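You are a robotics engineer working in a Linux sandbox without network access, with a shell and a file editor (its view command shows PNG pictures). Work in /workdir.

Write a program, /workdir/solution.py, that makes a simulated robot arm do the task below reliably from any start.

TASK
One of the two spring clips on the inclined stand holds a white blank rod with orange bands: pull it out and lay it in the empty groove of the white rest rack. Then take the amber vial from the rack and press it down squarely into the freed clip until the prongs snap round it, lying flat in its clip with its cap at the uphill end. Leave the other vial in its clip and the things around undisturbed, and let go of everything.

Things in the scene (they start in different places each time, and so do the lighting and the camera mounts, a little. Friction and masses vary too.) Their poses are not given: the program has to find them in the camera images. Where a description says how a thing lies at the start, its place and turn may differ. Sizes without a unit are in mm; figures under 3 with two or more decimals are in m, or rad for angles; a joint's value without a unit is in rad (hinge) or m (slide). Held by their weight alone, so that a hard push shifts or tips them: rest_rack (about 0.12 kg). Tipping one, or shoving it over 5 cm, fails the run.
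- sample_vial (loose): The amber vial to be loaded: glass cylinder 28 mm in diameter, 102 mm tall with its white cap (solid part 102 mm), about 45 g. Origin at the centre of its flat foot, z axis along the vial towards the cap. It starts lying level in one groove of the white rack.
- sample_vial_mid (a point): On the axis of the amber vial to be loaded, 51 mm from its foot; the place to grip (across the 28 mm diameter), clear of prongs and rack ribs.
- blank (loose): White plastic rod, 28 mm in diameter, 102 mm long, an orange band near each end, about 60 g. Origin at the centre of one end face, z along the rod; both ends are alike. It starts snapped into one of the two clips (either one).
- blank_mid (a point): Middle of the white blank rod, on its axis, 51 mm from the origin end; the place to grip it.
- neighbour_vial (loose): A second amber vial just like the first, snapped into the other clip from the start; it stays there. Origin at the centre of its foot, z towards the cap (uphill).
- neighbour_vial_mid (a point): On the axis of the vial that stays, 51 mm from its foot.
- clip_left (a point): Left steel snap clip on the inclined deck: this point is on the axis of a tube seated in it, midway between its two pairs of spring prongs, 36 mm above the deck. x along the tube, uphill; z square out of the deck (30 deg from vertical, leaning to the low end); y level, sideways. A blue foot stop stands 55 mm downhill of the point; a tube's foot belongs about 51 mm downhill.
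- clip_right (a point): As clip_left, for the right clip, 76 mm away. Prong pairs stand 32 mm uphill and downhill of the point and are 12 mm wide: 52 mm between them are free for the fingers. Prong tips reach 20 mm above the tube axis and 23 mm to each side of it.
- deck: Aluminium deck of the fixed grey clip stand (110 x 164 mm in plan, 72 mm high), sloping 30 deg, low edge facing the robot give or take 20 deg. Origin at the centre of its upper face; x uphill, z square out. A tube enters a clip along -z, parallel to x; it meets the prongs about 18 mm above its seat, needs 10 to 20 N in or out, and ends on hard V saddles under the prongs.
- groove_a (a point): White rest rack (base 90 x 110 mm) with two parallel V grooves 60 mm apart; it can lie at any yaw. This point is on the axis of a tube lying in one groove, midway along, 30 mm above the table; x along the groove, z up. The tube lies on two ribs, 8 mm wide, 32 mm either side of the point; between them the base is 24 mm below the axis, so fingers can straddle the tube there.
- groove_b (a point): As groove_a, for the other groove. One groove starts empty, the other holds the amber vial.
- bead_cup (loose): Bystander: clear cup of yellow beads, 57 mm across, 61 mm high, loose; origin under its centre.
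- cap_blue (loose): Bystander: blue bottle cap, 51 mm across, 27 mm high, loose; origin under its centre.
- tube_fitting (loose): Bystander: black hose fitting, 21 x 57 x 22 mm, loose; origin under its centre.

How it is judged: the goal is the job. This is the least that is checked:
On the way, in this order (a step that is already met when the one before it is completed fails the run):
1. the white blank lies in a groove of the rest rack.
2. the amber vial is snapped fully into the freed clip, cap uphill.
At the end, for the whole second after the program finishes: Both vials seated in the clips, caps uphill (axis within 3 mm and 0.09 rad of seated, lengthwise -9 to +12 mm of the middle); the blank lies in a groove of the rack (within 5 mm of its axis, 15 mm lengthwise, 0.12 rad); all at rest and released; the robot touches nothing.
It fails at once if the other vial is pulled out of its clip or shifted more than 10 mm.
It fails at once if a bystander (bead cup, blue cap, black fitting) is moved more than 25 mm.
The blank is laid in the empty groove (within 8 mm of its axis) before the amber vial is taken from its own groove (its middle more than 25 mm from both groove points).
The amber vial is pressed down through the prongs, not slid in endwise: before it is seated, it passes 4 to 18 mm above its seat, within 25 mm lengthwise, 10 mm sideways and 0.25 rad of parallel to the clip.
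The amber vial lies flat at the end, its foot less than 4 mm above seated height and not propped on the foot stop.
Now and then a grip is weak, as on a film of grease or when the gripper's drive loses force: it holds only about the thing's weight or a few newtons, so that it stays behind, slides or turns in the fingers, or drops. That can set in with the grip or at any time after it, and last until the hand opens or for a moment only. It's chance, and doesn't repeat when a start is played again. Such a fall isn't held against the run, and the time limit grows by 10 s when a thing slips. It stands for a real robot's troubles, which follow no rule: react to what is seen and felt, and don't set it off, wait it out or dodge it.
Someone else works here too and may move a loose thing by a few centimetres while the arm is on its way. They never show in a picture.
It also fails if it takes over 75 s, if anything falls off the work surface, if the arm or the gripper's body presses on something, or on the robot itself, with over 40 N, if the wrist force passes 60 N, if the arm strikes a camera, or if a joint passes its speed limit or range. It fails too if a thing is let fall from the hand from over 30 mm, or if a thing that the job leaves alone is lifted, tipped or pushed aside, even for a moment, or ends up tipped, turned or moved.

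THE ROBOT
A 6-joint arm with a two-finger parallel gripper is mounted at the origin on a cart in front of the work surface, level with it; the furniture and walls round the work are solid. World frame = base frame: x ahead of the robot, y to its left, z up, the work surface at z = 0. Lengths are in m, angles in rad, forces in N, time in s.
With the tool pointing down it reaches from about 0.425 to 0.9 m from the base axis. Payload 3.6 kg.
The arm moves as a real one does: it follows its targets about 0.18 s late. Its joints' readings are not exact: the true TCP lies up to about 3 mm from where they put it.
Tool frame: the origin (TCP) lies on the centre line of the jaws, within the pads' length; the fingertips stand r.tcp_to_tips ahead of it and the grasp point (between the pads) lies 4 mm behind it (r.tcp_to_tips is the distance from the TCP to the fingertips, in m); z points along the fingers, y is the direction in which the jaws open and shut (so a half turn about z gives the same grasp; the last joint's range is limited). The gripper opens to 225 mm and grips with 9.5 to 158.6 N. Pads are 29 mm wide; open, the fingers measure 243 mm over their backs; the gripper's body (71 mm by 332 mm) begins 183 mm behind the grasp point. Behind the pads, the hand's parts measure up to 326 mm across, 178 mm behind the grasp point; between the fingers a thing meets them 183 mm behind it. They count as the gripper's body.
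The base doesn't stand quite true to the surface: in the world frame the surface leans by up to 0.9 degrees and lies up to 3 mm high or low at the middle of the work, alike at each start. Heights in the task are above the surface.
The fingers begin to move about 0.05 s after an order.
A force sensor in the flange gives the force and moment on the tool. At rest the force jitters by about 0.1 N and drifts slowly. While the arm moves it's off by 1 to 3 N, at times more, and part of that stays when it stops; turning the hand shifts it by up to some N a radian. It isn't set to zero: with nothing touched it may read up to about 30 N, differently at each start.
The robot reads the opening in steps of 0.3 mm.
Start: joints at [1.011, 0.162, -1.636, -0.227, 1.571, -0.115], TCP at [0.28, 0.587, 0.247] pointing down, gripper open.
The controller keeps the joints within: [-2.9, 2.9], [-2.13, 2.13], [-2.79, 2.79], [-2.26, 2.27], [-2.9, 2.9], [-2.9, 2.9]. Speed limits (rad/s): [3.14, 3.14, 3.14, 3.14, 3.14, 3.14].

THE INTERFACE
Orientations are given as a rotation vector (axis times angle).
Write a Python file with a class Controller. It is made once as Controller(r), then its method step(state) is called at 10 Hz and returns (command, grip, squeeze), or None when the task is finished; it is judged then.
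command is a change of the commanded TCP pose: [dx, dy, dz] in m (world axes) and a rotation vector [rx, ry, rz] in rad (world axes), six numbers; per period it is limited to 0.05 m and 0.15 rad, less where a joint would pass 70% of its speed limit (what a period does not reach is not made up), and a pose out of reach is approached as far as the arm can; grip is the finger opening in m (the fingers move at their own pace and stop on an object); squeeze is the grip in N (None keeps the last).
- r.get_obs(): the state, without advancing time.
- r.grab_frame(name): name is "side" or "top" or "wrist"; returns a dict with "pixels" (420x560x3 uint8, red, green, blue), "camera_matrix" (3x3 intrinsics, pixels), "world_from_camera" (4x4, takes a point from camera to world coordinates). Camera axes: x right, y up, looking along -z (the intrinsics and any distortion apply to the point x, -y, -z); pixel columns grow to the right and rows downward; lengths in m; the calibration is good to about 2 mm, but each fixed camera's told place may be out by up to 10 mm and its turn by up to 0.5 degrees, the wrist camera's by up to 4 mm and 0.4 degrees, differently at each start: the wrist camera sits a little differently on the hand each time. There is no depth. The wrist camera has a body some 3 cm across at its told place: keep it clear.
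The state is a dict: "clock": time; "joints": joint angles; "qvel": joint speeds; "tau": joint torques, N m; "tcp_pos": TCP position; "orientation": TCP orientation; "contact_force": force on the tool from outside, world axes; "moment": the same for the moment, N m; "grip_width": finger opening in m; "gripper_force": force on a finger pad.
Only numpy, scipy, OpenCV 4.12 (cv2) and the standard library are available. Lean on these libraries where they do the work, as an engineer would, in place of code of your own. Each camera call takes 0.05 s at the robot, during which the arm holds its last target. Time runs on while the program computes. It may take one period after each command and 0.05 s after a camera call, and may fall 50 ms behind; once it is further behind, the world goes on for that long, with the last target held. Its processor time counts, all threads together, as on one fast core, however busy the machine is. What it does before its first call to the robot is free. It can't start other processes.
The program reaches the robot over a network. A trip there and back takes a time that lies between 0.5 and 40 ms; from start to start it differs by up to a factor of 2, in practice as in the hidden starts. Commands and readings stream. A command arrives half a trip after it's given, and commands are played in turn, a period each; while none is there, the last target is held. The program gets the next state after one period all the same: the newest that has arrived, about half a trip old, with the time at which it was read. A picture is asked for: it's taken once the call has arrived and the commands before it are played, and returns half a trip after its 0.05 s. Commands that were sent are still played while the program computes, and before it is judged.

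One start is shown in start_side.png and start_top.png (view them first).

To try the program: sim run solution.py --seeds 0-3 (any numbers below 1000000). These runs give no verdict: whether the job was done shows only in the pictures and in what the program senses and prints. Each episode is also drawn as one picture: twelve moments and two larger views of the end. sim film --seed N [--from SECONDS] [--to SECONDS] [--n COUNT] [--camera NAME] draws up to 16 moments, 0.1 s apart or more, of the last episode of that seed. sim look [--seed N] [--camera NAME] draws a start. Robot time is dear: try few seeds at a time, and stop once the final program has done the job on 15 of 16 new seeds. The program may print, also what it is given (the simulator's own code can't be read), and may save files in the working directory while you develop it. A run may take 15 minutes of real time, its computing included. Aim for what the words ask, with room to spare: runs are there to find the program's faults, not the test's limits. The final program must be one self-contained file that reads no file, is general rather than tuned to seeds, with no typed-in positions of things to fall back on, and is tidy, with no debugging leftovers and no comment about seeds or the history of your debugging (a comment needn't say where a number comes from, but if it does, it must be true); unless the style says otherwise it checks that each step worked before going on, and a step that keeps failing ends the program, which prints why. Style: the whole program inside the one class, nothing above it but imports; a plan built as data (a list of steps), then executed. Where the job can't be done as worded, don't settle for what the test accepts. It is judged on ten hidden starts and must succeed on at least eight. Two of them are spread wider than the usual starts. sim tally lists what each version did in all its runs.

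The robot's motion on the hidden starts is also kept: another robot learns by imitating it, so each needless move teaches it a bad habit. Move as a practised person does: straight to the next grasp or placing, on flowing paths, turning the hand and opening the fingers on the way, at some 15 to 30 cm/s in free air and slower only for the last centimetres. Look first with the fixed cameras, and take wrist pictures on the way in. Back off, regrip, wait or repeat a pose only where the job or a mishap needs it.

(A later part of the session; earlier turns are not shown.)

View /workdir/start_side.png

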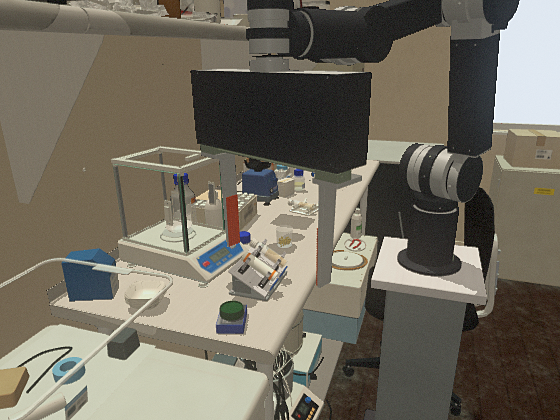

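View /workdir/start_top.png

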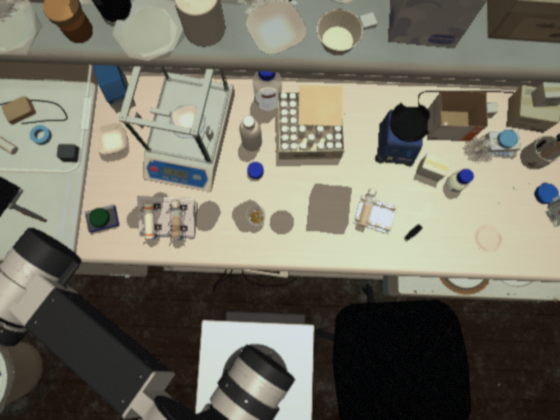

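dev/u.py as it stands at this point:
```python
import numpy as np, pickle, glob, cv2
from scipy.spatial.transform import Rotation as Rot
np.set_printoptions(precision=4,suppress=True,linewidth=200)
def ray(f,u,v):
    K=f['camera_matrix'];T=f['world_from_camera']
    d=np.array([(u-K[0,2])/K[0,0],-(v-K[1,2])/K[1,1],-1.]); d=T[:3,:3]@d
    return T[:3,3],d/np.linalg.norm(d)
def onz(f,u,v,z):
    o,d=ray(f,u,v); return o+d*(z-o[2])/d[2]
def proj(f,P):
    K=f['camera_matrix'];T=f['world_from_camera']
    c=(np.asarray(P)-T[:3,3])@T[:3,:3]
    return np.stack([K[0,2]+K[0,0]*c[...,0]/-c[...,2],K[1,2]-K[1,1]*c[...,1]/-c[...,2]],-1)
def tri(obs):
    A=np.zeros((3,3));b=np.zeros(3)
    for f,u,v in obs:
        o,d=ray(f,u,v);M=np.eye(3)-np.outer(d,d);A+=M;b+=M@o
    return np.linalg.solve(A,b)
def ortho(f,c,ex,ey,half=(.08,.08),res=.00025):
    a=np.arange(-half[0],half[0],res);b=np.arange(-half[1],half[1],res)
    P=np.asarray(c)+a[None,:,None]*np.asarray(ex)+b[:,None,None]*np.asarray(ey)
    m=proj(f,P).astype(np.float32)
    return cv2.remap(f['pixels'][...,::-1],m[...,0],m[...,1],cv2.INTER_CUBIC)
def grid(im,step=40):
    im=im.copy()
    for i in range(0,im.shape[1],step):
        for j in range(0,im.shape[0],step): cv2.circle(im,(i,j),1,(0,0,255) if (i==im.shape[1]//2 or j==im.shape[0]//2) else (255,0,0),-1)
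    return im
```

```bash
cd /workdir; cat > solution.py <<'E'
import itertools
from types import SimpleNamespace as Record

import cv2
import numpy as np
from scipy.spatial.transform import Rotation


class Controller:
    """Moves the blank from its clip to the rest rack, then snaps the amber vial into that clip.

    A pose is (x, y, z, yaw, pitch, roll), with positive pitch raising the x axis. A tube's frame
    sits at its middle, x towards the cap. The hand's frame is the tool frame turned over, so that
    its z axis runs up the fingers. Things are found by matching models of their colour edges.
    """

    class Fault(Exception):
        """A step did not work."""

    # The parts.
    RADIUS = 0.014
    SLOPE = np.radians(30)
    CLIP_GAP, GROOVE_GAP = 0.076, 0.060
    HEIGHT = {"clip": 0.070, "rack": 0.030, "bench": 0.014}  # of a lying tube's middle
    ROOM = {"clip": 0.033, "rack": 0.024, "bench": 0.014}  # for fingertips, below its axis
    FILL_MIDDLE = -0.019  # of the amber fill, along the vial
    BAND = 0.0398  # the blank's bands, either side of its middle
    FOOT_MARGIN = 0.0025  # the vial goes in this far uphill, to miss the foot stop

    # The arm's links and limits, and the furniture that the wide hand has to keep out of.
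    SHOULDER, OFFSET, UPPER_ARM, FOREARM, WRIST, TOOL = 0.2799, 0.0748, 0.4294, 0.3445, 0.2409, 0.3798
    JOINT_RANGE = np.array([2.9, 2.13, 2.79, 2.26, 2.9, 2.9])
    KEEP_OUT = np.array([
        [[0.585, 0.135, 0.0], [1.0, 0.25, 0.312]],  # the balance's shield, which stands askew
        [[0.600, 0.25, 0.0], [1.0, 0.36, 0.312]],
        [[0.650, -1.0, 0.0], [1.0, 1.0, 0.195]],  # bottles and boxes at the back of the bench
        [[0.585, -1.0, 0.605], [1.0, 1.0, 1.0]],  # the shelf
    ])
    TURN_OVER = Rotation.from_rotvec([np.pi, 0, 0])

    # Motion and grip.
    PERIOD = 0.1
    TRAVEL_SPEED, DESCENT_SPEED, CONTACT_SPEED, TURN_SPEED = 0.28, 0.18, 0.04, 1.3
    TRAVEL_HEIGHT, HOP = 0.15, 0.05
    OPENING, SQUEEZE, GRIP_DEPTH = 0.044, 60.0, 0.015
    TRIES = 4

    WARMTH, BRIGHTNESS = 0, 1  # picture channels
    AXES = np.eye(6)

    def __init__(self, r):
        self.r = r
        self.tips = r.tcp_to_tips
        self.marks = {"blank": [self.band_edges()], "vial": [self.fill_edges()]}
        self.hull = np.vstack([
            list(itertools.product((-0.036, 0.036), np.linspace(-0.166, 0.166, 7), (0.18, 0.25, 0.315))),
            list(itertools.product((0.108,), (-0.044, -0.004), (0.265, 0.305))),
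            list(itertools.product((-0.055, 0.055), (-0.055, 0.055), (0.38, 0.45))),
        ])
        self.state = r.get_obs()
        self.command = self.hand_pose()
        self.queue = np.zeros((0, 6))  # pose changes still to be sent, one per period
        self.up = np.array([0.0, 0.0, 1.0])  # the way out from where the hand last went in
        self.grip = self.OPENING
        self.forces = []
        self.tare = np.zeros(3)
        self.held = None  # the name of the tube in the hand
        self.hold = None  # its pose in the hand's frame
        self.tube = {}  # the pose of each tube where it last lay
        self.place = {"blank": "clip", "vial": "rack"}
        self.camera_fix = np.eye(4)
        self.script = self.execute(self.build_plan())

    # ------------------------------------------------------------------ the plan

    def build_plan(self):
        """The steps: what each does, the steps that mend its failure, and where to take up again."""
        def step(name, action, *args, mend=(), resume=None):
            return Record(name=name, action=action, args=args, mend=list(mend), resume=resume or name)

        def recover(tube):
            return dict(resume=f"grasp the {tube}", mend=[
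                step(f"put the {tube} down", self.put_down, tube),
                step(f"find the {tube} again", self.find, tube),
            ])

        return [
            step("survey the bench", self.survey),
            step("grasp the blank", self.grasp, "blank", **recover("blank")),
            step("lay the blank in the rack", self.lay, "blank", **recover("blank")),
            step("grasp the vial", self.grasp, "vial", **recover("vial")),
            step("press the vial into the clip", self.press, **recover("vial")),
            step("let go and check the vial", self.withdraw, **recover("vial")),
        ]

    def execute(self, plan):
        names = [step.name for step in plan]
        failures = {}
        todo = list(plan)
        while todo:
            step = todo.pop(0)
            try:
                yield from step.action(*step.args)
            except self.Fault as fault:
                self.brake()
                failures[step.name] = failures.get(step.name, 0) + 1
                print(f"{self.state['clock']:.1f} s: could not {step.name}: {fault}")
                if failures[step.name] >= self.TRIES:
                    print(f"Giving up: failed {self.TRIES} times to {step.name}.")
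                    return
                todo = step.mend + plan[names.index(step.resume):] if step.name in names else [step] + todo
        print("Done: the blank lies in the rack and the vial is seated in the clip.")

    def step(self, state):
        self.state = state
        self.forces = self.forces[-2:] + [state["contact_force"]]
        try:
            next(self.script)
        except StopIteration:
            return None
        return self.next_command(), self.grip, self.SQUEEZE

    # ------------------------------------------------------------------ the steps

    def survey(self):
        """Finds the stand and the rack from above, and the wrist camera's true place on the hand."""
        yield
        top = self.view(self.r.grab_frame("top"))
        self.find_stand(top)
        self.find_rack(top)

    def grasp(self, name):
        self.choose_hold(name)
        stance = yield from self.approach(lambda: self.stance(self.tube[name], self.place[name]),
                                          lambda view: self.sight(view, name), 0.0)
        yield from self.wait(force_limit=12.0)
        yield from self.pause(1)
        self.grip = 0.0
        for _ in range(10):
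            yield
            if self.state["gripper_force"] > 0.6 * self.SQUEEZE:
                break
        else:
            raise self.Fault("the grip has no force")
        if abs(self.state["grip_width"] - 2 * self.RADIUS) > 0.004:
            raise self.Fault(f"the fingers closed to {self.state['grip_width'] * 1000:.0f} mm")
        self.held = name
        if self.place[name] == "clip":
            self.glide(self.above(stance, 0.025), 1.5 * self.CONTACT_SPEED)
            yield from self.wait(left=3, force_limit=45.0)

    def lay(self, name):
        """Lays the held tube in its groove and checks that it lies true."""
        def look(view):
            self.check_hold(view)
            self.sight_rack(view)

        stance = yield from self.approach(lambda: self.stance(self.groove(name), "rack"), look, 0.008)
        yield from self.wait(left=3, force_limit=8.0)
        self.glide(stance.pose, self.CONTACT_SPEED)
        yield from self.wait(until=lambda: not len(self.queue) or self.force() @ self.up > 6.0)
        self.brake()
        yield from self.pause(1)
        yield from self.release()
        self.tube[name] = self.groove(name)
        self.rise(stance.pose[2] + self.HOP)
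        yield from self.wait(left=2)
        view = yield from self.picture()
        self.sight_rack(view)
        self.tube[name] = self.track(view, name, self.groove(name))
        if not self.lies_at(self.tube[name], self.groove(name), 0.012):
            raise self.Fault("it does not lie in the groove")
        self.place[name] = "rack"

    def press(self):
        """Presses the vial through the prongs until it is felt to rest on the saddles."""
        def look(view):
            if self.check_hold(view):
                raise self.Fault("it has shifted in the fingers")

        stance = yield from self.approach(lambda: self.stance(self.seat(), "clip"), look, 0.026, early_look=False)
        yield from self.wait(left=2, force_limit=12.0)
        self.tare = np.mean(self.forces, axis=0)
        self.glide(self.above(stance, 0.002), self.CONTACT_SPEED)
        peak = 0.0
        while len(self.queue) > 1:
            yield from self.pause(1, force_limit=40.0)
            peak = max(peak, self.force() @ self.up)
        self.glide(self.above(stance, -0.005), 0.01)
        while len(self.queue):
            yield from self.pause(1, force_limit=40.0)
            push, height = self.force() @ self.up, self.height(stance, self.state["tcp_pos"])
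            if height < 0.003 and push > 8.0:
                self.queue = self.queue[:0]
                return
            peak = max(peak, push)
        self.held = None
        raise self.Fault(f"no seat was felt (the push reached {peak:.0f} N)")

    def withdraw(self):
        yield from self.release()
        self.place["vial"] = "clip"
        self.rise(self.command[2] + self.HOP)
        yield from self.wait()
        view = yield from self.picture()
        self.tube["vial"] = self.track(view, "vial", self.seat())
        if not self.lies_at(self.tube["vial"], self.seat(), 0.006):
            raise self.Fault("it does not lie flat in the clip")

    def put_down(self, name):
        if self.held:
            yield from self.lay(name)

    def find(self, name):
        yield from self.release()
        raise self.Fault("lost")

    # ------------------------------------------------------------------ handling

    def approach(self, aim, look, short, early_look=True):
        """Rises, crosses over and starts down in one sweep, steered by wrist pictures on the way.

        aim() gives the stance to go to and look(view) updates what aim() relies on. Returns the
        stance with the hand still on its way to a point `short` above it.
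        """
        stance = aim()
        away = stance.pose - self.target()
        near = np.hypot(*away[:2]) < 0.09 and abs(away[3]) < 0.3
        level = stance.pose[2] + self.HOP if near else self.TRAVEL_HEIGHT
        self.rise(level)
        yield from self.wait(until=lambda: self.command[2] > level - 0.022)
        self.glide(self.at_level(stance, level), self.TRAVEL_SPEED)
        if early_look and not near:
            yield from self.wait(left=8)
            look((yield from self.picture()))
            stance = aim()
            self.glide(self.at_level(stance, level), self.TRAVEL_SPEED)
        for _ in range(self.TRIES):
            yield from self.wait(left=3)
            self.up = stance.up
            self.glide(self.above(stance, short), self.DESCENT_SPEED)
            yield from self.wait(until=lambda: self.height(stance, self.command) < 0.07)
            view = yield from self.picture()
            self.tare = np.mean(self.forces, axis=0)
            look(view)
            before, stance = stance, aim()
            change = stance.pose - before.pose
            if np.linalg.norm(change[:3]) < 0.008 and np.abs(change[3:]).max() < 0.1:
                self.glide(self.above(stance, short), self.DESCENT_SPEED)
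                return stance
            self.brake()
            self.glide(self.above(stance, self.HOP + 0.01), self.TRAVEL_SPEED)
        raise self.Fault("its place keeps changing")

    def release(self):
        self.held = None
        self.grip = self.OPENING
        for _ in range(10):
            yield
            if self.state["grip_width"] > 2 * self.RADIUS + 0.002:
                return
        raise self.Fault("the fingers do not open")

    def seat(self):
        return self.shifted(self.clip, [self.FOOT_MARGIN, 0, 0])

    def groove(self, name):
        side = self.free_side if name == "blank" else -self.free_side
        return self.shifted(self.rack, [0, side * self.GROOVE_GAP / 2, 0])

    def lies_at(self, pose, goal, lengthwise):
        along, aside, _ = self.rotation(goal).inv().apply(pose[:3] - goal[:3])
        return abs(along) < lengthwise and abs(aside) < 0.004 and abs(np.sin(pose[3] - goal[3])) < 0.08

    # ------------------------------------------------------------------ choosing the hand's pose

    def choose_hold(self, name):
        """Picks the fingers' slant and depth on a tube to suit both where it lies and where it goes."""
        goal = (self.groove(name), "rack") if name == "blank" else (self.seat(), "clip")
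        options = []
        for slant in np.radians(np.arange(0, 23, 3.75)):
            hold = np.array([0.003 if name == "vial" else 0.001, 0, 0, 0, slant, 0])
            ends = [self.best_stance(pose, place, hold) for pose, place in ((self.tube[name], self.place[name]), goal)]
            hold[2] = min(self.GRIP_DEPTH, *(end.depth for end in ends)) - self.tips
            options.append((sum(end.cost for end in ends) + ((slant - 0.17) / 0.2) ** 2, hold))
        self.hold = min(options, key=lambda option: option[0])[1]

    def stance(self, pose, place):
        stance = self.best_stance(pose, place, self.hold, self.hold[2] + self.tips)
        if not stance.feasible:
            raise self.Fault("the hand cannot reach there")
        return stance

    def best_stance(self, pose, place, hold, depth=0.005):
        """The hand's pose for a tube at `pose`, leaning about the tube for reach and clearance."""
        leans = np.zeros(1) if place == "clip" else np.radians(np.arange(-24, 25, 3))
        leaning = self.rotation(pose) * Rotation.from_euler("x", leans)
        turns = leaning * self.rotation(hold).inv()
        ups = leaning.apply([0, 0, 1])
        points = pose[:3] - turns.apply(hold[:3])
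        corner = 0.0145 * abs(np.sin(hold[4])) * np.cos(leans) + (self.OPENING / 2 + 0.009) * np.abs(np.sin(leans))
        depths = (self.ROOM[place] - 0.003 - corner) / (np.cos(hold[4]) * np.cos(leans))
        slack = clear = np.inf
        for share in (1.0, 0.5, 0.0):
            at = points + ups * share * (self.TRAVEL_HEIGHT - points[:, 2:]) / ups[:, 2:]
            joints = self.joints(at, turns)
            slack = np.minimum(slack, (self.JOINT_RANGE - np.abs(joints)).min(axis=1))
            clear = np.minimum(clear, self.clearance(at, turns))
        feasible = (slack > 0.02) & (clear > 0.003) & (depths > depth - 0.0015)
        shortfalls = [(0.22 - slack) / 0.08, (0.035 - clear) / 0.012, (self.GRIP_DEPTH - depths) / 0.007]
        cost = (np.maximum(shortfalls, 0) ** 2).sum(axis=0) + (leans / 0.35) ** 2 + 100 * ~feasible
        k = cost.argmin()
        return Record(pose=self.as_pose(points[k], turns[k], joints[k, 0] - joints[k, 5]), up=ups[k],
                      depth=depths[k], cost=cost[k], feasible=feasible[k])

    def joints(self, points, turns):
        """Inverse kinematics, elbow up, for a batch of hand poses."""
        frames = turns.as_matrix()
        wrist = points + self.TOOL * frames[:, :, 2]
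        radius = np.maximum(np.hypot(wrist[:, 0], wrist[:, 1]), self.OFFSET)
        base = np.arctan2(wrist[:, 1], wrist[:, 0]) - np.arcsin(self.OFFSET / radius)
        frames = Rotation.from_euler("z", -base).as_matrix() @ frames
        tilt = np.arctan2(frames[:, 2, 2], -frames[:, 0, 2])
        link = np.stack([np.sin(tilt), np.zeros_like(tilt), np.cos(tilt)], axis=1)
        out = np.sqrt(radius ** 2 - self.OFFSET ** 2) - self.WRIST * link[:, 0]
        high = wrist[:, 2] - self.SHOULDER - self.WRIST * link[:, 2]
        upper, fore = self.UPPER_ARM, self.FOREARM
        elbow = np.arccos(np.clip((out ** 2 + high ** 2 - upper ** 2 - fore ** 2) / (2 * upper * fore), -1, 1))
        shoulder = np.arctan2(out, high) - np.arctan2(fore * np.sin(elbow), upper + fore * np.cos(elbow))
        spin = np.arctan2((link * frames[:, :, 1]).sum(axis=1), (link * frames[:, :, 0]).sum(axis=1))
        return np.stack([base, shoulder, -elbow, tilt - shoulder - elbow, np.arccos(frames[:, 1, 2]), spin], axis=1)

    def clearance(self, points, turns):
        hull = (points[:, None] + self.hull @ turns.as_matrix().transpose(0, 2, 1))[:, :, None]
        outside = np.maximum(self.KEEP_OUT[:, 0] - hull, hull - self.KEEP_OUT[:, 1])
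        distance = np.linalg.norm(np.maximum(outside, 0), axis=3) + np.minimum(outside.max(axis=3), 0)
        return distance.min(axis=(1, 2))

    @staticmethod
    def above(stance, height):
        return stance.pose + np.r_[stance.up * height, 0, 0, 0]

    def at_level(self, stance, level):
        return self.above(stance, (level - stance.pose[2]) / stance.up[2])

    @staticmethod
    def height(stance, point):
        return (point[:3] - stance.pose[:3]) @ stance.up

    # ------------------------------------------------------------------ motion

    def target(self):
        return self.command + self.queue.sum(axis=0)

    def glide(self, pose, speed):
        """Adds a smooth stroke to those under way, so that together they end at `pose`."""
        change = pose - self.target()
        periods = max(np.linalg.norm(change[:3]) / speed, np.linalg.norm(change[3:]) / self.TURN_SPEED) / self.PERIOD
        cruise = max(1, int(np.ceil(periods - 0.2)))
        ramp = min(6, 3 + cruise // 3)
        shares = np.convolve(np.ones(cruise), np.hanning(ramp + 2)[1:-1])
        self.queue = np.pad(self.queue, ((0, max(0, len(shares) - len(self.queue))), (0, 0)))
        self.queue[:len(shares)] += np.outer(shares / shares.sum(), change)

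    def rise(self, level):
        target = self.target()
        if target[2] < level - 0.002:
            self.glide(target + np.r_[self.up * (level - target[2]) / self.up[2], 0, 0, 0], self.DESCENT_SPEED)

    def brake(self):
        fast = len(self.queue) and np.linalg.norm(self.queue[0, :3]) > 0.012
        self.queue = np.outer([0.6, 0.25], self.queue[0]) if fast else self.queue[:0]

    def next_command(self):
        """The next queued change, slowed where the controller would otherwise cut it short."""
        if not len(self.queue):
            return np.zeros(6)
        change = self.queue[0].copy()
        poses = np.array([self.command, self.command + change])
        turns = self.rotation(poses)
        swing = np.abs(np.diff(self.joints(poses[:, :3], turns), axis=0)).max()
        excess = max(1.0, swing / 0.2, (turns[1] * turns[0].inv()).magnitude() / 0.145)
        if excess > 1.0:
            rest = change * (1 - 1 / excess)
            self.queue = np.pad(self.queue, ((0, len(self.queue) == 1), (0, 0)))
            self.queue[1:] += rest / (len(self.queue) - 1)
            change -= rest
        self.queue = self.queue[1:]
        self.command = self.command + change
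        return np.r_[change[:3], (self.rotation(self.command) * turns[0].inv()).as_rotvec()]

    def wait(self, left=0, until=None, force_limit=None):
        """Lets the queued motion run until `left` periods of it remain, or until a condition holds."""
        while len(self.queue) > left and not (until and until()):
            yield from self.pause(1, force_limit)

    def pause(self, periods, force_limit=None):
        """Lets time pass while watching the grip and, if a limit is given, the force."""
        for _ in range(periods):
            yield
            if self.held and self.state["grip_width"] < 2 * self.RADIUS - 0.005:
                self.held = None
                raise self.Fault("it slipped out of the fingers")
            if force_limit and np.linalg.norm(self.force()) > force_limit:
                self.queue = self.queue[:0]
                self.glide(np.r_[self.state["tcp_pos"] + 0.004 * self.up, self.command[3:]], self.DESCENT_SPEED)
                yield from self.wait()
                raise self.Fault("the hand met something")

    def force(self):
        return self.state["contact_force"] - self.tare

    # ------------------------------------------------------------------ poses

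    @staticmethod
    def rotation(pose):
        return Rotation.from_euler("ZYX", pose[..., 3:] * [1, -1, 1])

    @staticmethod
    def as_pose(point, turn, yaw_near):
        angles = turn.as_euler("ZYX") * [1, -1, 1]
        angles[0] += 2 * np.pi * np.round((yaw_near - angles[0]) / (2 * np.pi))
        return np.r_[point, angles]

    def as_matrix(self, pose):
        return np.vstack([np.c_[self.rotation(pose).as_matrix(), pose[:3]], [0, 0, 0, 1]])

    def shifted(self, pose, offset):
        return pose + np.r_[self.rotation(pose).apply(offset), 0, 0, 0]

    def reversed(self, pose, about=0.0):
        """A tube's pose end for end, turned about a point on its axis."""
        pose = self.shifted(pose, [2 * about, 0, 0])
        return np.r_[pose[:3], pose[3] + np.pi, -pose[4], 0]

    def hand_pose(self):
        turn = Rotation.from_rotvec(self.state["orientation"]) * self.TURN_OVER
        return self.as_pose(self.state["tcp_pos"], turn, self.state["joints"][0] - self.state["joints"][5])

    # ------------------------------------------------------------------ finding things

    def find_stand(self, view):
        """The clip that holds the blank, and the side on which the other vial lies."""
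        spots = self.warm_spots(view, self.HEIGHT["clip"] + self.FILL_MIDDLE * np.sin(self.SLOPE))
        yaws = np.radians(np.arange(-49, 50, 7))
        found = [(*match, side) for side in (1, -1) for match in self.hunt(
            view, self.stand_edges(side), spots, [self.FILL_MIDDLE, side * self.CLIP_GAP, 0], yaws, self.SLOPE)]
        if not found or max(match[0] for match in found) < 0.2:
            raise self.Fault("the clip stand is not in sight")
        _, self.clip, self.neighbour_side = max(found, key=lambda match: match[0])
        self.tube["blank"] = self.clip

    def find_rack(self, view):
        """The amber vial that is not in the stand, and the rack under it."""
        spots = self.warm_spots(view, self.HEIGHT["rack"])
        stand = self.shifted(self.clip, [0, self.neighbour_side * self.CLIP_GAP / 2, 0])
        spots = spots[np.linalg.norm(spots[:, :2] - stand[:2], axis=1) > 0.1]
        found = []
        for score, vial in self.hunt(view, self.marks["vial"], spots, [self.FILL_MIDDLE, 0, 0],
                                     np.radians(np.arange(0, 180, 10))):
            for pose, side in itertools.product((vial, self.reversed(vial, self.FILL_MIDDLE)), (1, -1)):
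                rack = self.shifted(pose, [0, side * self.GROOVE_GAP / 2, 0])
                racks = rack + self.lattice(self.own_axes(rack)[:2] * 0.003, (3, 1), self.AXES[3] * 0.04, 2)
                fits = self.score(view, [self.plate_edges()], racks, 0.0035)
                found.append((score + 0.5 * fits.max(), pose, racks[fits.argmax()], side))
        if not found or max(match[0] for match in found) < 0.5:
            raise self.Fault("the rack with the vial is not in sight")
        _, self.tube["vial"], self.rack, self.free_side = max(found, key=lambda match: match[0])

    def sight(self, view, name):
        """Updates the pose of a tube that is about to be grasped."""
        if name == "blank" and self.place[name] == "clip":
            self.clip = self.tube[name] = self.track(view, "stand", self.clip)
        elif self.place[name] == "rack":
            self.sight_rack(view)
        else:
            self.tube[name] = self.track(view, name, self.tube[name])

    def sight_rack(self, view):
        """Updates the rack's pose from a tube lying in it and from the edges of its plate."""
        lying = [name for name in ("vial", "blank") if self.place[name] == "rack" and name != self.held]
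        if not lying:
            return
        name = lying[0]
        offset = self.rotation(self.rack).inv().apply(self.rack[:3] - self.tube[name][:3])
        self.tube[name] = self.track(view, name, self.tube[name])
        rack = self.shifted(self.tube[name], [offset[0], np.sign(offset[1]) * self.GROOVE_GAP / 2, 0])
        slides = np.arange(-0.036, 0.037, 0.0015)
        racks = rack + np.outer(slides, self.own_axes(rack)[0])
        self.rack = racks[(self.score(view, [self.plate_edges()], racks, 0.002) - 2 * np.abs(slides)).argmax()]

    def track(self, view, name, pose):
        """The pose of a thing that was last known within a few centimetres of `pose`."""
        model = self.stand_edges(self.neighbour_side) if name == "stand" else self.marks[name]
        poses = pose + self.lattice(self.AXES[:2] * 0.006, (10, 10), self.AXES[3] * 0.12, 0 if name == "stand" else 3)
        poses = poses[np.argsort(np.linalg.norm(poses[:, :2] - pose[:2], axis=1), kind="stable")]
        scores = self.score(view, model, poses, 0.005)
        start = poses[scores.argmax()]
        score, found = self.refine(view, model, start, [self.AXES[0] * 0.003, self.AXES[1] * 0.003, self.AXES[3] * 0.05])
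        if score < 0.15:
            raise self.Fault(f"the {name} is not where it was")
        return found

    def check_hold(self, view):
        """Whether the held tube has shifted in the fingers; if so, self.hold is brought up to date."""
        return False

    # ------------------------------------------------------------------ pictures

    def picture(self):
        """Takes a wrist picture, and keeps the arm moving before working on it."""
        frame = self.r.grab_frame("wrist")
        opening = self.state["grip_width"]
        yield from self.pause(1)
        view = self.view(frame, frame["world_from_camera"] @ self.camera_fix)
        hand = view.camera @ np.linalg.inv(self.mount)
        for side in (-1, 1):
            inner = side * (opening / 2 - 0.0005)
            finger = [(x * half, inner + side * y * thick, z) for x in (-1, 1) for y in (0, 1)
                      for half, thick, z in ((0.016, 0.011, -self.tips - 0.001), (0.019, 0.02, 0.18))]
            self.blank_out(view, hand, finger)
            self.blank_out(view, hand, itertools.product((-0.02, 0.028), (inner, side * 0.17), (0.165, 0.185)))
        self.blank_out(view, hand, itertools.product((-0.04, 0.038), (-0.17, 0.17), (0.185,)))
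        return view

    def calibrate(self):
        """Measures the wrist camera's place on the hand from how it sees the open pads."""
        frame = self.r.grab_frame("wrist")
        told = np.linalg.inv(self.as_matrix(self.hand_pose())) @ frame["world_from_camera"]
        score, pads = self.refine(self.view(frame, told), [self.pad_edges(self.state["grip_width"])],
                                  np.zeros(6), self.AXES[:3] * 0.003, 6)
        if score < 0.3:
            raise self.Fault("the wrist camera does not see the pads")
        self.mount = np.linalg.inv(self.as_matrix(pads)) @ told
        self.camera_fix = np.linalg.inv(told) @ self.mount

    @staticmethod
    def view(frame, camera=None):
        """A picture as two channels in which shadows matter little: warmth of hue, and log brightness."""
        camera = frame["world_from_camera"] if camera is None else camera
        logs = cv2.log(cv2.GaussianBlur(frame["pixels"].astype(np.float32), (0, 0), 0.7) + 8)
        sample = logs[::6, ::6].reshape(-1, 3)
        white = np.median(sample[sample[:, 1] >= np.median(sample[:, 1])], axis=0)
        red, green, blue = (channel - level for channel, level in zip(cv2.split(logs), white))
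        redness, yellowness = red - green, green - blue
        too_yellow = np.maximum(yellowness - 2 * np.maximum(redness, 0) - 0.05, 0)
        warmth = np.maximum(redness + 0.5 * yellowness - too_yellow, -0.12)
        intrinsics = frame["camera_matrix"]
        return Record(maps=[warmth, green], camera=camera, eye=camera[:3, 3], focal=intrinsics[0, 0],
                      projection=intrinsics @ np.diag([1, -1, -1]) @ camera[:3, :3].T)

    @staticmethod
    def project(view, points):
        pixels = (points - view.eye) @ view.projection.T
        return pixels[:, :2] / pixels[:, 2:]

    def blank_out(self, view, frame, corners):
        """Marks the pixels covered by a convex body as unknown."""
        points = np.array(list(corners)) @ frame[:3, :3].T + frame[:3, 3]
        outline = cv2.convexHull(np.round(self.project(view, points)).astype(np.int32))
        for channel in view.maps:
            cv2.fillConvexPoly(channel, outline, np.nan)

    def warm_spots(self, view, level, size=0.009):
        """The most amber or orange spots within the arm's reach, as points at the given height."""
        warmth = np.nan_to_num(view.maps[self.WARMTH])
        sigma = size * view.focal / (view.eye[2] - level)
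        blobs = cv2.GaussianBlur(warmth, (0, 0), sigma) - cv2.blur(warmth, (int(9 * sigma) | 1,) * 2)
        rows, columns = np.nonzero((blobs == cv2.dilate(blobs, np.ones((7, 7)))) & (blobs > 0.015))
        rays = np.c_[columns, rows, np.ones(len(rows))] @ np.linalg.inv(view.projection).T
        points = (view.eye + rays * (level - view.eye[2]) / rays[:, 2:])[np.argsort(-blobs[rows, columns])]
        return points[(points[:, 0] > 0.3) & (points[:, 0] < 0.68) & (np.abs(points[:, 1]) < 0.55)][:20]

    # ------------------------------------------------------------------ edge matching

    def hunt(self, view, model, spots, feature, yaws, pitch=0.0):
        """The best few matches of a model that has its point `feature` on one of the spots."""
        if not len(spots):
            return []
        poses = np.array([[*spot, yaw, pitch, 0] for spot in spots for yaw in yaws])
        poses[:, :3] -= self.rotation(poses).apply(feature)
        poses = (poses[:, None] + self.lattice(self.AXES[:2] * 0.006, (1, 1))).reshape(-1, 6)
        scores = self.score(view, model, poses, 0.006)
        matches = []
        for _ in range(3):
            best = poses[scores.argmax()]
            scores[np.linalg.norm(poses[:, :2] - best[:2], axis=1) < 0.025] = -1
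            matches.append(self.refine(view, model, best, self.AXES[[0, 1, 3]] * [[0.004], [0.004], [0.07]], 3))
        return matches

    def refine(self, view, model, pose, steps, halvings=5):
        """Climbs to the best match near `pose` by ever smaller steps; returns its score and pose."""
        finest_gap = 2 * np.linalg.norm(pose[:3] - view.eye) / view.focal
        moves = self.lattice(steps, [1] * len(steps))
        for scale in 0.5 ** np.arange(halvings):
            for _ in range(3):
                poses = pose + moves * scale
                scores = self.score(view, model, poses, max(finest_gap, 0.003 * scale))
                pose = poses[scores.argmax()]
                if scores.argmax() == len(moves) // 2:
                    break
        return scores.max(), pose

    def score(self, view, model, poses, gap):
        """For each pose, how well the picture changes across the model's edges, from -1 to 1."""
        frames = self.rotation(poses).as_matrix()
        total = 0.0
        for part in model:
            origins, axes = poses[:, :3] + frames @ part.origin, frames
            if part.shape != "flat":
                axes = self.facing(frames[:, :, 0], view.eye - origins, part.shape == "solid")
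            points = np.vstack([part.points - part.outward * min(gap, part.depth), part.points + part.outward * gap])
            pixels = np.float32(view.projection @ axes) @ np.float32(points.T)
            pixels += np.float32((origins - view.eye) @ view.projection.T)[:, :, None]
            columns, rows = pixels[:, 0] / pixels[:, 2], pixels[:, 1] / pixels[:, 2]
            steps = [np.subtract(*np.hsplit(cv2.remap(view.maps[channel], columns, rows, cv2.INTER_LINEAR,
                                                      borderValue=np.nan), 2)) / contrast
                     for channel, contrast in part.contrast.items()]
            strength = steps[0] if len(steps) == 1 else np.hypot(*steps)
            total = total + part.weight * np.nansum(np.tanh(strength), axis=1)
        return total / sum(part.weight * len(part.points) for part in model)

    @staticmethod
    def facing(along, to_eye, solid):
        """Frames of a cylinder rolled to face the eye; for a solid one, turned over if seen from its foot."""
        ahead = (to_eye * along).sum(axis=1, keepdims=True)
        up = to_eye - ahead * along
        up *= np.where(solid & (ahead < 0), -1, 1) / np.linalg.norm(up, axis=1, keepdims=True)
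        return np.stack([along, np.cross(up, along), up], axis=2)

    @staticmethod
    def lattice(steps, counts, turn=np.zeros(6), turns=0):
        multiples = np.meshgrid(*(np.arange(-n, n + 1) for n in (*counts, turns)), indexing="ij")
        return np.stack(multiples, axis=-1).reshape(-1, len(counts) + 1) @ np.vstack([*steps, turn])

    def own_axes(self, pose):
        return np.c_[self.rotation(pose).as_matrix().T, np.zeros((3, 3))]

    # ------------------------------------------------------------------ edge models

    def fill_edges(self, y=0.0):
        foot, top, radius = -0.0487, 0.0109, 0.012
        edges = [self.rectangle(foot, top, -radius, radius, 0, 0.005, (0, 2)),
                 self.arc(foot, radius, -1), self.arc(top, -radius, 1)]
        return self.part(edges, {self.WARMTH: 0.2}, origin=(0, y, 0), shape="solid")

    def band_edges(self):
        half, radius = 0.0026, 0.0141
        edges = []
        for x in (-self.BAND, self.BAND):
            edges += [self.rectangle(x - half, x + half, -radius, radius, 0, 0.0015, (0, 2)),
                      self.arc(x - half, radius, -1), self.arc(x + half, radius, 1)]
        return self.part(edges, {self.WARMTH: 0.5}, shape="skin", depth=half)

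    def stand_edges(self, side):
        """The blank in its clip, the other vial beside it, and the black feet of the prongs."""
        feet = [self.rectangle(x - 0.009, x + 0.009, y - 0.025, y + 0.025, -0.033, 0.007)
                for x in (-0.032, 0.032) for y in (0, side * self.CLIP_GAP)]
        return [*self.marks["blank"], self.fill_edges(side * self.CLIP_GAP),
                self.part(feet, {self.BRIGHTNESS: -0.7}, weight=0.7, depth=0.006)]

    def plate_edges(self):
        return self.part([self.rectangle(-0.045, 0.045, -0.055, 0.055, -0.024, 0.007)],
                         {self.WARMTH: 0.04, self.BRIGHTNESS: 0.12})

    def pad_edges(self, opening):
        """The red pads: two edges of each one's inner face show, and two of its back."""
        edges = []
        for side, (recess, which) in itertools.product((-1, 1), ((0.0009, (0, 3)), (0.0027, (1, 2)))):
            points, outward = self.rectangle(-0.013, 0.013, -self.tips, 0.0943, side * (opening / 2 + recess), 0.004, which)
            edges.append((points[:, [0, 2, 1]], outward[:, [0, 2, 1]]))
        return self.part(edges, {self.WARMTH: 0.8})

    @staticmethod
    def part(edges, contrast, weight=1.0, origin=(0, 0, 0), shape="flat", depth=np.inf):
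        """Edge points with the change expected across them; with two channels, any change counts."""
        points, outward = (np.vstack(rows) for rows in zip(*edges))
        return Record(points=points, outward=outward, contrast=contrast, weight=weight,
                      origin=np.array(origin, float), shape=shape, depth=depth)

    @staticmethod
    def rectangle(x0, x1, y0, y1, z, spacing, which=range(4)):
        corners = np.array([(x0, y0, z), (x1, y0, z), (x1, y1, z), (x0, y1, z), (x0, y0, z)])
        points, outward = [], []
        for k in which:
            side = corners[k + 1] - corners[k]
            length = np.linalg.norm(side)
            count = max(1, round(length / spacing))
            points.append(corners[k] + np.outer((np.arange(count) + 0.5) / count, side))
            outward.append(np.tile([side[1] / length, -side[0] / length, 0], (count, 1)))
        return np.vstack(points), np.vstack(outward)

    @staticmethod
    def arc(x, radius, direction):
        angles = np.radians(np.linspace(35, 145, 7))
        points = np.c_[np.full(len(angles), x), radius * np.cos(angles), radius * np.sin(angles)]
        return points, np.tile([direction, 0, 0], (len(angles), 1))
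E
python3 - <<'E'
s=open('/workdir/solution.py').read()
s=s.replace('''        yield
        top = self.view(self.r.grab_frame("top"))
        self.find_stand(top)
        self.find_rack(top)
''','''        self.calibrate()
        top = self.view(self.r.grab_frame("top"))
        self.find_stand(top)
        self.find_rack(top)
        self.grip = self.OPENING
        yield
''').replace('''        self.grip = self.OPENING
        self.forces''','''        self.grip = self.state["grip_width"]
        self.forces''')
open('/workdir/solution.py','w').write(s)
E
cat > dev/logger.py <<'E'


import pickle as _pk, time as _tm, os as _os
_Base = Controller
class _R:
    def __init__(s, r, o): s.r=r; s.o=o; s.tcp_to_tips=r.tcp_to_tips
    def get_obs(s): return s.r.get_obs()
    def grab_frame(s, n):
        f=s.r.grab_frame(n); s.o._w(('frame',n,f,s.o._snap())); return f
class Controller(_Base):
    def __init__(s, r):
        s._f=open('/workdir/dev/logs/%d.pkl'%int(_tm.time()*1000),'wb'); print('log',_os.path.basename(s._f.name))
        super().__init__(_R(r,s))
    def _w(s,x): _pk.dump(x,s._f); s._f.flush()
    def _snap(s):
        return {k:(dict(v) if isinstance(v,dict) else v) for k,v in vars(s).items() if k in ('state','command','held','hold','tube','place','clip','rack','free_side','neighbour_side','tare','up','mount','camera_fix','grip')}
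    def step(s, st):
        t=_tm.process_time(); out=super().step(st); s._w(('step',_tm.process_time()-t,out,s._snap())); return out
E
cat > dev/run.sh <<'E'
#!/bin/bash
# usage: run.sh seeds [extra.py]
cd /workdir; mkdir -p dev/logs; cat solution.py dev/logger.py $2 > dev/logged.py
sim run dev/logged.py --seeds $1 | tee dev/last.txt
python3 - <<'P'
import re,os
for seed,log in re.findall(r'seed (\d+): (?:(?!\nseed \d+:).)*?log (\d+\.pkl)',open('/workdir/dev/last.txt').read(),re.S):
    l='/workdir/dev/logs/s%s.pkl'%seed
    if os.path.lexists(l): os.remove(l)
    os.symlink(log,l)
P
E
chmod +x dev/run.sh
cat >> dev/u.py <<'E'
import sys; sys.path.insert(0,'/workdir')
def load(n):
    out=[];f=open(n if str(n).endswith('pkl') else f'/workdir/dev/logs/s{n}.pkl','rb')
    while True:
        try: out.append(pickle.load(f))
        except Exception: return out
class Fake:
    tcp_to_tips=.008
    def __init__(s,obs=None,frames=None): 
        s.obs=obs or pickle.load(open(glob.glob('/workdir/dev/start_*')[0],'rb'))['obs'];s.frames=frames
    def get_obs(s): return s.obs
    def grab_frame(s,n): return s.frames[n]
E
cd dev; cat > t_plan.py <<'E'
from u import *
from solution import Controller as C
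import time
c=C(Fake());log,pics=pickle.load(open('p1.pkl','rb'))
Q=np.array([s['joints'] for s,_,_ in log]);P=np.array([s['tcp_pos'] for s,_,_ in log]);O=Rot.from_rotvec([s['orientation'] for s,_,_ in log])*C.TURN_OVER
print('ik err',np.abs(c.joints(P,O)-Q).max(0), c.command)
rng=np.random.default_rng(0);bad=0;rows=[];start=c.command.copy()
for i in range(500):
    L=[rng.uniform(.385,.47),rng.uniform(.17,.33)];R=[rng.uniform(.42,.58),rng.uniform(-.3,-.05)]
    if i%2: L,R=R,L
    c.clip=c.shifted(np.r_[L,.07,rng.uniform(-.4,.4),C.SLOPE,0],[0,rng.choice([-1,1])*.038,0]);c.rack=np.r_[R,.03,rng.uniform(-np.pi,np.pi),0,0];c.free_side=rng.choice([-1,1])
    c.tube={'blank':c.clip,'vial':c.groove('vial')}
    try:
        t=time.time();c.choose_hold('blank');t=time.time()-t;h1=c.hold;a=c.stance(c.clip,'clip');b=c.stance(c.groove('blank'),'rack');c.choose_hold('vial');d=c.stance(c.groove('vial'),'rack');e=c.stance(c.seat(),'clip')
    except C.Fault as f: bad+=1;print('infeasible',np.r_[L,c.clip[3]],c.rack[[0,1,3]]);continue
    m=[]
    for p,q in ((start,c.at_level(a,.15)),(c.at_level(a,.15),c.at_level(b,.15)),(c.at_level(d,.15),c.at_level(e,.15))):
        X=np.linspace(p,q,30);J=np.unwrap(c.joints(X[:,:3],c.rotation(X)),axis=0);m.append([(C.JOINT_RANGE-np.abs(J)).min(),c.clearance(X[:,:3],c.rotation(X)).min()])
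    m=np.min(m,0);rows.append([*m,np.degrees(h1[4]),np.degrees(c.hold[4]),c.hold[2]+.008,np.degrees(np.arccos(d.up[2])),abs(b.pose[3]-d.pose[3]),t])
    if m[0]<.02 or m[1]<.005 or rows[-1][6]>.5: print('path',np.r_[L,c.clip[3]],c.rack[[0,1,3]],np.array(rows[-1]))
print(bad);print(np.percentile(rows,[0,5,25,50,75,95,100],axis=0))
E
python3 t_plan.py
```

```text
ik err [0.     0.0002 0.0001 0.0002 0.     0.    ] [ 0.2795  0.5865  0.246   1.126  -0.0009  0.0001]
path [ 0.5696 -0.096  -0.3978] [ 0.447   0.257  -2.9306] [ 0.1964 -0.0321 11.25   11.25    0.0108 15.      0.0293  0.0262]
path [ 0.5236 -0.1462 -0.0931] [0.3956 0.2773 3.0212] [ 0.2442 -0.0068 15.     15.      0.015   6.      0.0277  0.0245]
path [ 0.4355  0.2241 -0.2183] [ 0.4827 -0.0774 -2.6137] [ 0.302   0.0037 15.     15.      0.013   9.      0.0279  0.025 ]
path [ 0.4202  0.2875 -0.3081] [ 0.5338 -0.067   2.6856] [ 0.0291 -0.0123 11.25   22.5     0.015   3.      0.063   0.0272]
path [ 0.5582 -0.0547  0.3658] [0.4673 0.1724 2.9696] [ 0.2273 -0.0035  7.5     7.5     0.0146  9.      0.0206  0.0261]
path [ 0.569  -0.2899  0.1856] [ 0.4308  0.2408 -2.9634] [ 0.2426 -0.0336  3.75    7.5     0.0116 15.      0.0106  0.0163]
path [ 0.4888 -0.0585  0.0498] [ 0.3907  0.2251 -1.6231] [ 0.2162  0.0026 18.75   18.75    0.015   3.      0.0532  0.0161]
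infeasible [0.4083 0.2824 0.2918] [ 0.571  -0.2683 -0.7491]
path [ 0.5425 -0.0712 -0.2981] [ 0.4251  0.316  -2.6997] [ 0.0959 -0.0338  7.5     7.5     0.0074 24.      6.3902  0.016 ]
path [0.421  0.2638 0.1472] [ 0.4396 -0.0666  2.4932] [ 0.1421 -0.0036 15.     15.      0.0146  6.      0.0546  0.019 ]
path [ 0.4318 -0.2384  0.0595] [0.4399 0.2678 3.0915] [ 0.2405 -0.0043 18.75   18.75    0.0108 12.      0.035   0.0159]
infeasible [ 0.4582 -0.0946  0.068 ] [ 0.4616  0.2247 -1.5322]
path [ 0.5701 -0.2763 -0.3961] [0.4187 0.2023 3.0834] [ 0.1955 -0.0035  7.5     7.5     0.0146  9.      0.0137  0.0165]
path [0.4075 0.3029 0.3667] [ 0.4477 -0.1534  3.0191] [ 0.1267  0.002  15.     11.25    0.0094 18.      0.0212  0.0175]
path [ 0.482  -0.2588  0.3015] [ 0.4329  0.3199 -2.8383] [ 0.2255 -0.0234 11.25   11.25    0.0108 15.      0.0197  0.0169]
path [ 0.4018  0.2718 -0.2467] [ 0.5462 -0.1483  0.0375] [ 0.268   0.0047 18.75   18.75    0.015   0.      0.0178  0.0171]
path [ 0.5131 -0.116   0.2365] [ 0.4411  0.1836 -2.3212] [ 0.216  -0.0092 15.     15.      0.01   15.      0.0273  0.0188]
path [ 0.4477 -0.0871  0.3112] [ 0.4252  0.3016 -3.0826] [ 0.2602 -0.0063 22.5    22.5     0.0085 15.      0.0421  0.0211]
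path [ 0.4593 -0.1186 -0.0193] [ 0.4526  0.2231 -2.5922] [ 0.1968 -0.0135 18.75   18.75    0.0063 21.      0.0161  0.0197]
infeasible [ 0.4639 -0.111  -0.0516] [ 0.4574  0.274  -0.4478]
infeasible [ 0.4562  0.1723 -0.0008] [ 0.5349 -0.2004  2.6987]
path [ 0.4249  0.2221 -0.142 ] [ 0.5375 -0.0887  3.0893] [ 0.2315 -0.0092 15.     15.      0.013   9.      0.0407  0.0254]
path [ 0.4257  0.2579 -0.3634] [ 0.4669 -0.1859  2.5604] [ 0.1325 -0.0178  3.75    7.5     0.0102 18.      6.3505  0.0224]
path [ 0.4337 -0.1878 -0.167 ] [0.4566 0.2508 2.2199] [ 0.2632 -0.0009 22.5    22.5     0.015   0.      0.      0.0195]
path [0.4003 0.246  0.3528] [ 0.5132 -0.1075  2.6491] [ 0.0454 -0.0194 18.75   22.5     0.0133  3.      0.0828  0.021 ]
infeasible [ 0.4904 -0.1359 -0.3893] [ 0.445   0.2573 -1.2954]
path [ 0.4429  0.2343 -0.1032] [ 0.4988 -0.1321  2.9167] [ 0.2245 -0.0149 11.25   11.25    0.0108 15.      0.0197  0.022 ]
path [ 0.5479 -0.1396 -0.1241] [ 0.3913  0.2793 -3.0064] [ 0.1983 -0.0073 11.25   11.25    0.015   6.      0.0205  0.0198]
infeasible [ 0.4897 -0.1496  0.28  ] [ 0.4554  0.2494 -1.4607]
infeasible [ 0.4352 -0.0573  0.1336] [0.4629 0.1938 0.3971]
infeasible [ 0.5431 -0.295  -0.2109] [ 0.4651  0.1879 -0.9418]
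infeasible [ 0.4417 -0.0834  0.0152] [ 0.4574  0.3006 -1.4566]
path [ 0.5064 -0.1475 -0.3342] [0.3864 0.1964 2.144 ] [ 0.2031 -0.0003 18.75   15.      0.015      nan  0.0355  0.0178]
infeasible [ 0.5464 -0.0698  0.3222] [ 0.4551  0.2424 -1.1123]
path [ 0.4221 -0.0671 -0.1432] [0.3979 0.2244 2.9024] [ 0.2217  0.0001 22.5    22.5     0.0101 12.      0.0414  0.0219]
path [ 0.4506 -0.1257 -0.3977] [ 0.4409  0.2281 -3.0961] [ 0.1984 -0.0217 18.75   22.5     0.0085 15.      0.0023  0.0164]
path [ 0.5683 -0.2181  0.067 ] [0.4452 0.2029 3.119 ] [ 0.224  -0.0095 11.25   11.25    0.0123 12.      0.0205  0.017 ]
path [ 0.4797 -0.2405 -0.3965] [0.3978 0.19   3.0791] [ 0.149  -0.0084 15.     11.25    0.0094 18.      0.0078  0.0161]
infeasible [ 0.4058  0.1765 -0.0889] [ 0.5202 -0.1621  2.7456]
infeasible [0.3863 0.1921 0.0473] [ 0.5493 -0.217   0.319 ]
path [ 0.445   0.2291 -0.1895] [ 0.4994 -0.1002  2.9469] [ 0.2357 -0.0192 11.25   11.25    0.0108 15.      0.0293  0.0164]
path [0.388  0.3    0.3204] [ 0.4739 -0.1334  3.1003] [ 0.1911 -0.0018 15.     15.      0.0115 12.      0.027   0.0189]
path [ 0.4969 -0.1203  0.3412] [0.3882 0.1884 2.9563] [ 0.2391 -0.0119 11.25   11.25    0.0138  9.      0.0303  0.0166]
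path [ 0.5593 -0.1737  0.365 ] [0.4496 0.1935 2.8113] [ 0.2858  0.004   7.5    11.25    0.015   0.      0.0138  0.0245]
path [ 0.4303 -0.11   -0.2171] [ 0.4408  0.3249 -3.0653] [ 0.2318 -0.0105 22.5    22.5     0.015   3.      0.0642  0.0191]
path [ 0.5466 -0.1823  0.043 ] [ 0.3922  0.3083 -2.7931] [ 0.2091 -0.0298 11.25   11.25    0.0065 24.      0.0293  0.0177]
path [ 0.5752 -0.2259  0.1803] [0.4344 0.2022 2.6595] [ 0.2297  0.004   7.5    11.25    0.015   0.      0.0138  0.0164]
path [ 0.45    0.232  -0.3905] [ 0.4277 -0.1359 -2.9961] [ 0.2594 -0.0022 15.     15.      0.0115 12.      0.0401  0.0161]
path [ 0.544  -0.224   0.3317] [0.4127 0.2094 2.4815] [ 0.323   0.0026 11.25   11.25    0.015   6.      0.0208  0.0184]
infeasible [0.398  0.2174 0.2706] [ 0.5774 -0.2882  0.12  ]
infeasible [ 0.4803 -0.173   0.1218] [ 0.4664  0.189  -1.5787]
path [ 0.4976 -0.1981 -0.1901] [0.4125 0.2146 2.9736] [ 0.2023 -0.0147 15.     15.      0.01   15.      0.0273  0.0194]
path [ 0.4926 -0.1417 -0.3944] [0.4247 0.2893 2.8967] [ 0.2665 -0.0058 18.75   18.75    0.015      nan  0.0531  0.0245]
path [ 0.4023  0.2435 -0.2526] [ 0.4592 -0.1198  2.494 ] [ 0.1469  0.0003 15.     18.75    0.0108 12.      0.0122  0.0161]
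path [ 0.4684 -0.2871  0.3267] [ 0.4503  0.3117 -2.8655] [ 0.2265 -0.0319  3.75    7.5     0.0116 15.      0.0106  0.0185]
path [ 0.4713 -0.0711 -0.2764] [0.4365 0.2774 2.1591] [ 0.2886 -0.0009 22.5    22.5     0.015   0.      0.      0.0212]
infeasible [ 0.4426 -0.1094  0.2224] [0.4657 0.255  1.0098]
infeasible [ 0.4672 -0.1959 -0.1097] [0.453  0.2097 0.9247]
infeasible [ 0.392   0.2639 -0.1052] [ 0.4207 -0.1171  2.834 ]
infeasible [ 0.4336  0.1824 -0.0063] [ 0.5763 -0.2723 -0.5917]
infeasible [ 0.3903  0.1981 -0.1009] [ 0.5241 -0.2496  2.5929]
path [ 0.5295 -0.1771  0.2575] [ 0.4565  0.1851 -2.01  ] [ 0.3315 -0.0043 18.75   18.75    0.015   0.      0.0705  0.0182]
infeasible [ 0.4263 -0.0916 -0.0501] [ 0.4589  0.1858 -1.4281]
infeasible [ 0.4218  0.1912 -0.3209] [ 0.5787 -0.1626 -0.4393]
path [ 0.4395 -0.1205  0.1383] [ 0.4049  0.2559 -3.0872] [ 0.2421 -0.0113 18.75   18.75    0.0063 21.      0.0506  0.0231]
path [ 0.4947 -0.0733  0.1659] [ 0.4148  0.1951 -1.9688] [ 0.2358 -0.0161 18.75   18.75    0.0123  9.      0.0346  0.0239]
path [ 0.5099 -0.2796 -0.1428] [ 0.3879  0.3251 -2.7643] [ 0.1761 -0.0218  7.5     7.5     0.0116 15.      0.0194  0.0243]
path [ 0.4609  0.2991 -0.073 ] [ 0.4417 -0.0716 -2.6161] [ 0.2909 -0.0019  7.5     7.5     0.0146  9.      0.0137  0.0221]
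path [0.4397 0.2767 0.1463] [ 0.4276 -0.1964  2.8023] [ 0.1018 -0.0004 15.     11.25    0.0094 18.      0.0343  0.0249]
path [ 0.4155  0.3175 -0.0754] [ 0.4427 -0.0876  3.0466] [ 0.2278 -0.0156  3.75    7.5     0.0131 12.      0.0104  0.0167]
path [0.4321 0.2888 0.2781] [ 0.452  -0.0831 -2.3188] [ 0.2354  0.0023 15.     15.      0.013   9.      0.0279  0.0219]
path [ 0.4678 -0.201  -0.0971] [0.4258 0.1822 2.4798] [ 0.2121 -0.0033 15.     15.      0.015   3.      0.0279  0.0155]
infeasible [0.4208 0.1961 0.0866] [ 0.5649 -0.2641 -0.6289]
path [ 0.5758 -0.0926  0.3359] [ 0.4029  0.265  -2.6641] [ 0.1538 -0.028   7.5     7.5     0.0074 24.      6.3838  0.0185]
infeasible [ 0.466   0.1929 -0.1972] [ 0.5473 -0.1903  2.695 ]
path [ 0.565  -0.1455  0.3251] [ 0.4057  0.3177 -2.5499] [ 0.1893 -0.0342  7.5     7.5     0.0088 21.      0.0064  0.0164]
path [ 0.4404 -0.0637  0.0093] [ 0.3927  0.2874 -3.0505] [ 0.2578 -0.0044 22.5    22.5     0.0101 12.      0.0615  0.0169]
infeasible [ 0.4742 -0.1902 -0.015 ] [0.4681 0.1817 1.1627]
path [ 0.5795 -0.2147  0.0125] [ 0.4576  0.2879 -3.0481] [ 0.2238 -0.0107  7.5    11.25    0.015   3.      0.017   0.0179]
path [0.4308 0.2452 0.177 ] [ 0.4646 -0.1461  2.5532] [ 0.187   0.0015 15.     15.      0.01   15.      0.0265  0.0253]
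path [ 0.4487 -0.1368 -0.2944] [0.4245 0.2839 1.9602] [ 0.2647 -0.0104 22.5    22.5     0.015   3.      0.0217  0.026 ]
infeasible [ 0.4605 -0.1028 -0.0904] [ 0.4599  0.3298 -1.3773]
path [ 0.5187 -0.0948 -0.305 ] [ 0.4386  0.2177 -2.4047] [ 0.2135 -0.0122 15.     15.      0.0085 18.      0.027   0.0163]
path [ 0.5296 -0.2261 -0.3035] [ 0.406   0.2664 -2.246 ] [ 0.1856 -0.0033 11.25   11.25    0.015   0.      0.0311  0.0201]
infeasible [ 0.4429 -0.1315 -0.2093] [0.4276 0.1855 0.1579]
infeasible [ 0.5054 -0.124  -0.0268] [ 0.4551  0.177  -0.7462]
path [ 0.5546 -0.2774  0.057 ] [ 0.4089  0.2482 -3.0114] [ 0.2321 -0.0164  7.5    11.25    0.015   9.      0.003   0.016 ]
path [0.4297 0.2204 0.3029] [ 0.5285 -0.1018 -3.0256] [ 0.2251  0.001  18.75   18.75    0.0139  6.      0.035   0.0207]
path [ 0.4774 -0.1108  0.3849] [0.4628 0.2625 2.5841] [ 0.3114  0.0003 22.5    22.5     0.015   0.      0.0217  0.0158]
infeasible [0.4143 0.2312 0.0819] [ 0.5446 -0.2115  2.7028]
path [ 0.5505 -0.2025 -0.0266] [ 0.4444  0.2561 -2.7775] [ 0.1931 -0.0342  7.5     7.5     0.0074 24.      6.3902  0.0158]
path [0.4562 0.295  0.0735] [ 0.5754 -0.2277 -2.9965] [ 0.2345  0.0031 15.     15.      0.015   0.      0.      0.0172]
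path [ 0.5056 -0.1122 -0.0223] [ 0.4404  0.2311 -2.2176] [ 0.2601 -0.0163 18.75   18.75    0.0078 18.      0.0341  0.017 ]
path [ 0.426  -0.2391  0.0914] [ 0.3983  0.2318 -2.8987] [ 0.2069  0.0032 11.25   11.25    0.0065 24.      0.0293  0.0175]
infeasible [ 0.4162  0.1929 -0.345 ] [ 0.4437 -0.0586  2.9329]
path [ 0.4364 -0.1478 -0.0495] [ 0.4658  0.2237 -2.3352] [ 0.254  -0.0032 22.5    22.5     0.0055 21.      0.0406  0.017 ]
infeasible [ 0.4669 -0.1882  0.3386] [ 0.4452  0.2934 -0.181 ]
path [ 0.5668 -0.1065  0.2142] [ 0.4076  0.2474 -2.4691] [ 0.1955 -0.0153  7.5     7.5     0.015   6.      0.0203  0.0157]
infeasible [ 0.4814 -0.1047  0.0366] [ 0.4641  0.2984 -0.274 ]
path [ 0.471  -0.0909  0.0862] [0.3975 0.2612 2.9104] [ 0.25   -0.0056 18.75   18.75    0.0139  6.      0.035   0.021 ]
path [ 0.5228 -0.0622 -0.3033] [ 0.454   0.2084 -1.9503] [ 0.3449  0.0003 22.5    22.5     0.0117  9.      0.043   0.0231]
path [0.4319 0.2506 0.3338] [ 0.489  -0.1836  2.9517] [ 0.1739 -0.0001 15.     15.      0.013   9.      0.0138  0.0156]
path [ 0.5308 -0.0999  0.1264] [0.3947 0.2389 2.4526] [ 0.2718  0.0008 15.     15.      0.0146  6.      0.028   0.016 ]
path [ 0.5507 -0.0542  0.2947] [0.4136 0.2642 3.0674] [ 0.2575 -0.0003 11.25   11.25    0.015   3.      0.0207  0.0212]
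infeasible [ 0.5596 -0.0682  0.2853] [ 0.4447  0.241  -1.369 ]
path [ 0.4506 -0.0957  0.3098] [ 0.39    0.2483 -1.7433] [ 0.2658  0.0003 22.5    22.5     0.0117  9.      0.0647  0.0256]
path [ 0.5472 -0.237  -0.0751] [ 0.3903  0.1711 -2.9977] [ 0.1585 -0.0251  7.5     7.5     0.0102 18.      0.0128  0.0244]
path [ 0.4991 -0.0666  0.1098] [ 0.4248  0.2356 -2.3688] [ 0.1581 -0.019  15.     18.75    0.0078 18.      0.0219  0.026 ]
path [ 0.5723 -0.0897  0.1216] [ 0.4577  0.2881 -2.464 ] [ 0.1673 -0.0055 15.     18.75    0.0108 12.      0.0425  0.0254]
32
[[ 0.0291 -0.0342  0.      0.      0.0039     nan  0.      0.0152]
 [ 0.1127 -0.0131  3.75    7.5     0.0065     nan  0.      0.0156]
 [ 0.187   0.0101 11.25   11.25    0.0107     nan  0.0104  0.0165]
 [ 0.227   0.0242 15.     15.      0.0133     nan  0.0217  0.019 ]
 [ 0.261   0.0415 18.75   18.75    0.015      nan  0.0413  0.0228]
 [ 0.3021  0.0643 22.5    22.5     0.015      nan  0.0719  0.0262]
 [ 0.4729  0.0999 22.5    22.5     0.015      nan  6.3902  0.0339]]
/workdir/dev/t_plan.py:19: RuntimeWarning: invalid value encountered in arccos
  m=np.min(m,0);rows.append([*m,np.degrees(h1[4]),np.degrees(c.hold[4]),c.hold[2]+.008,np.degrees(np.arccos(d.up[2])),abs(b.pose[3]-d.pose[3]),t])
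```

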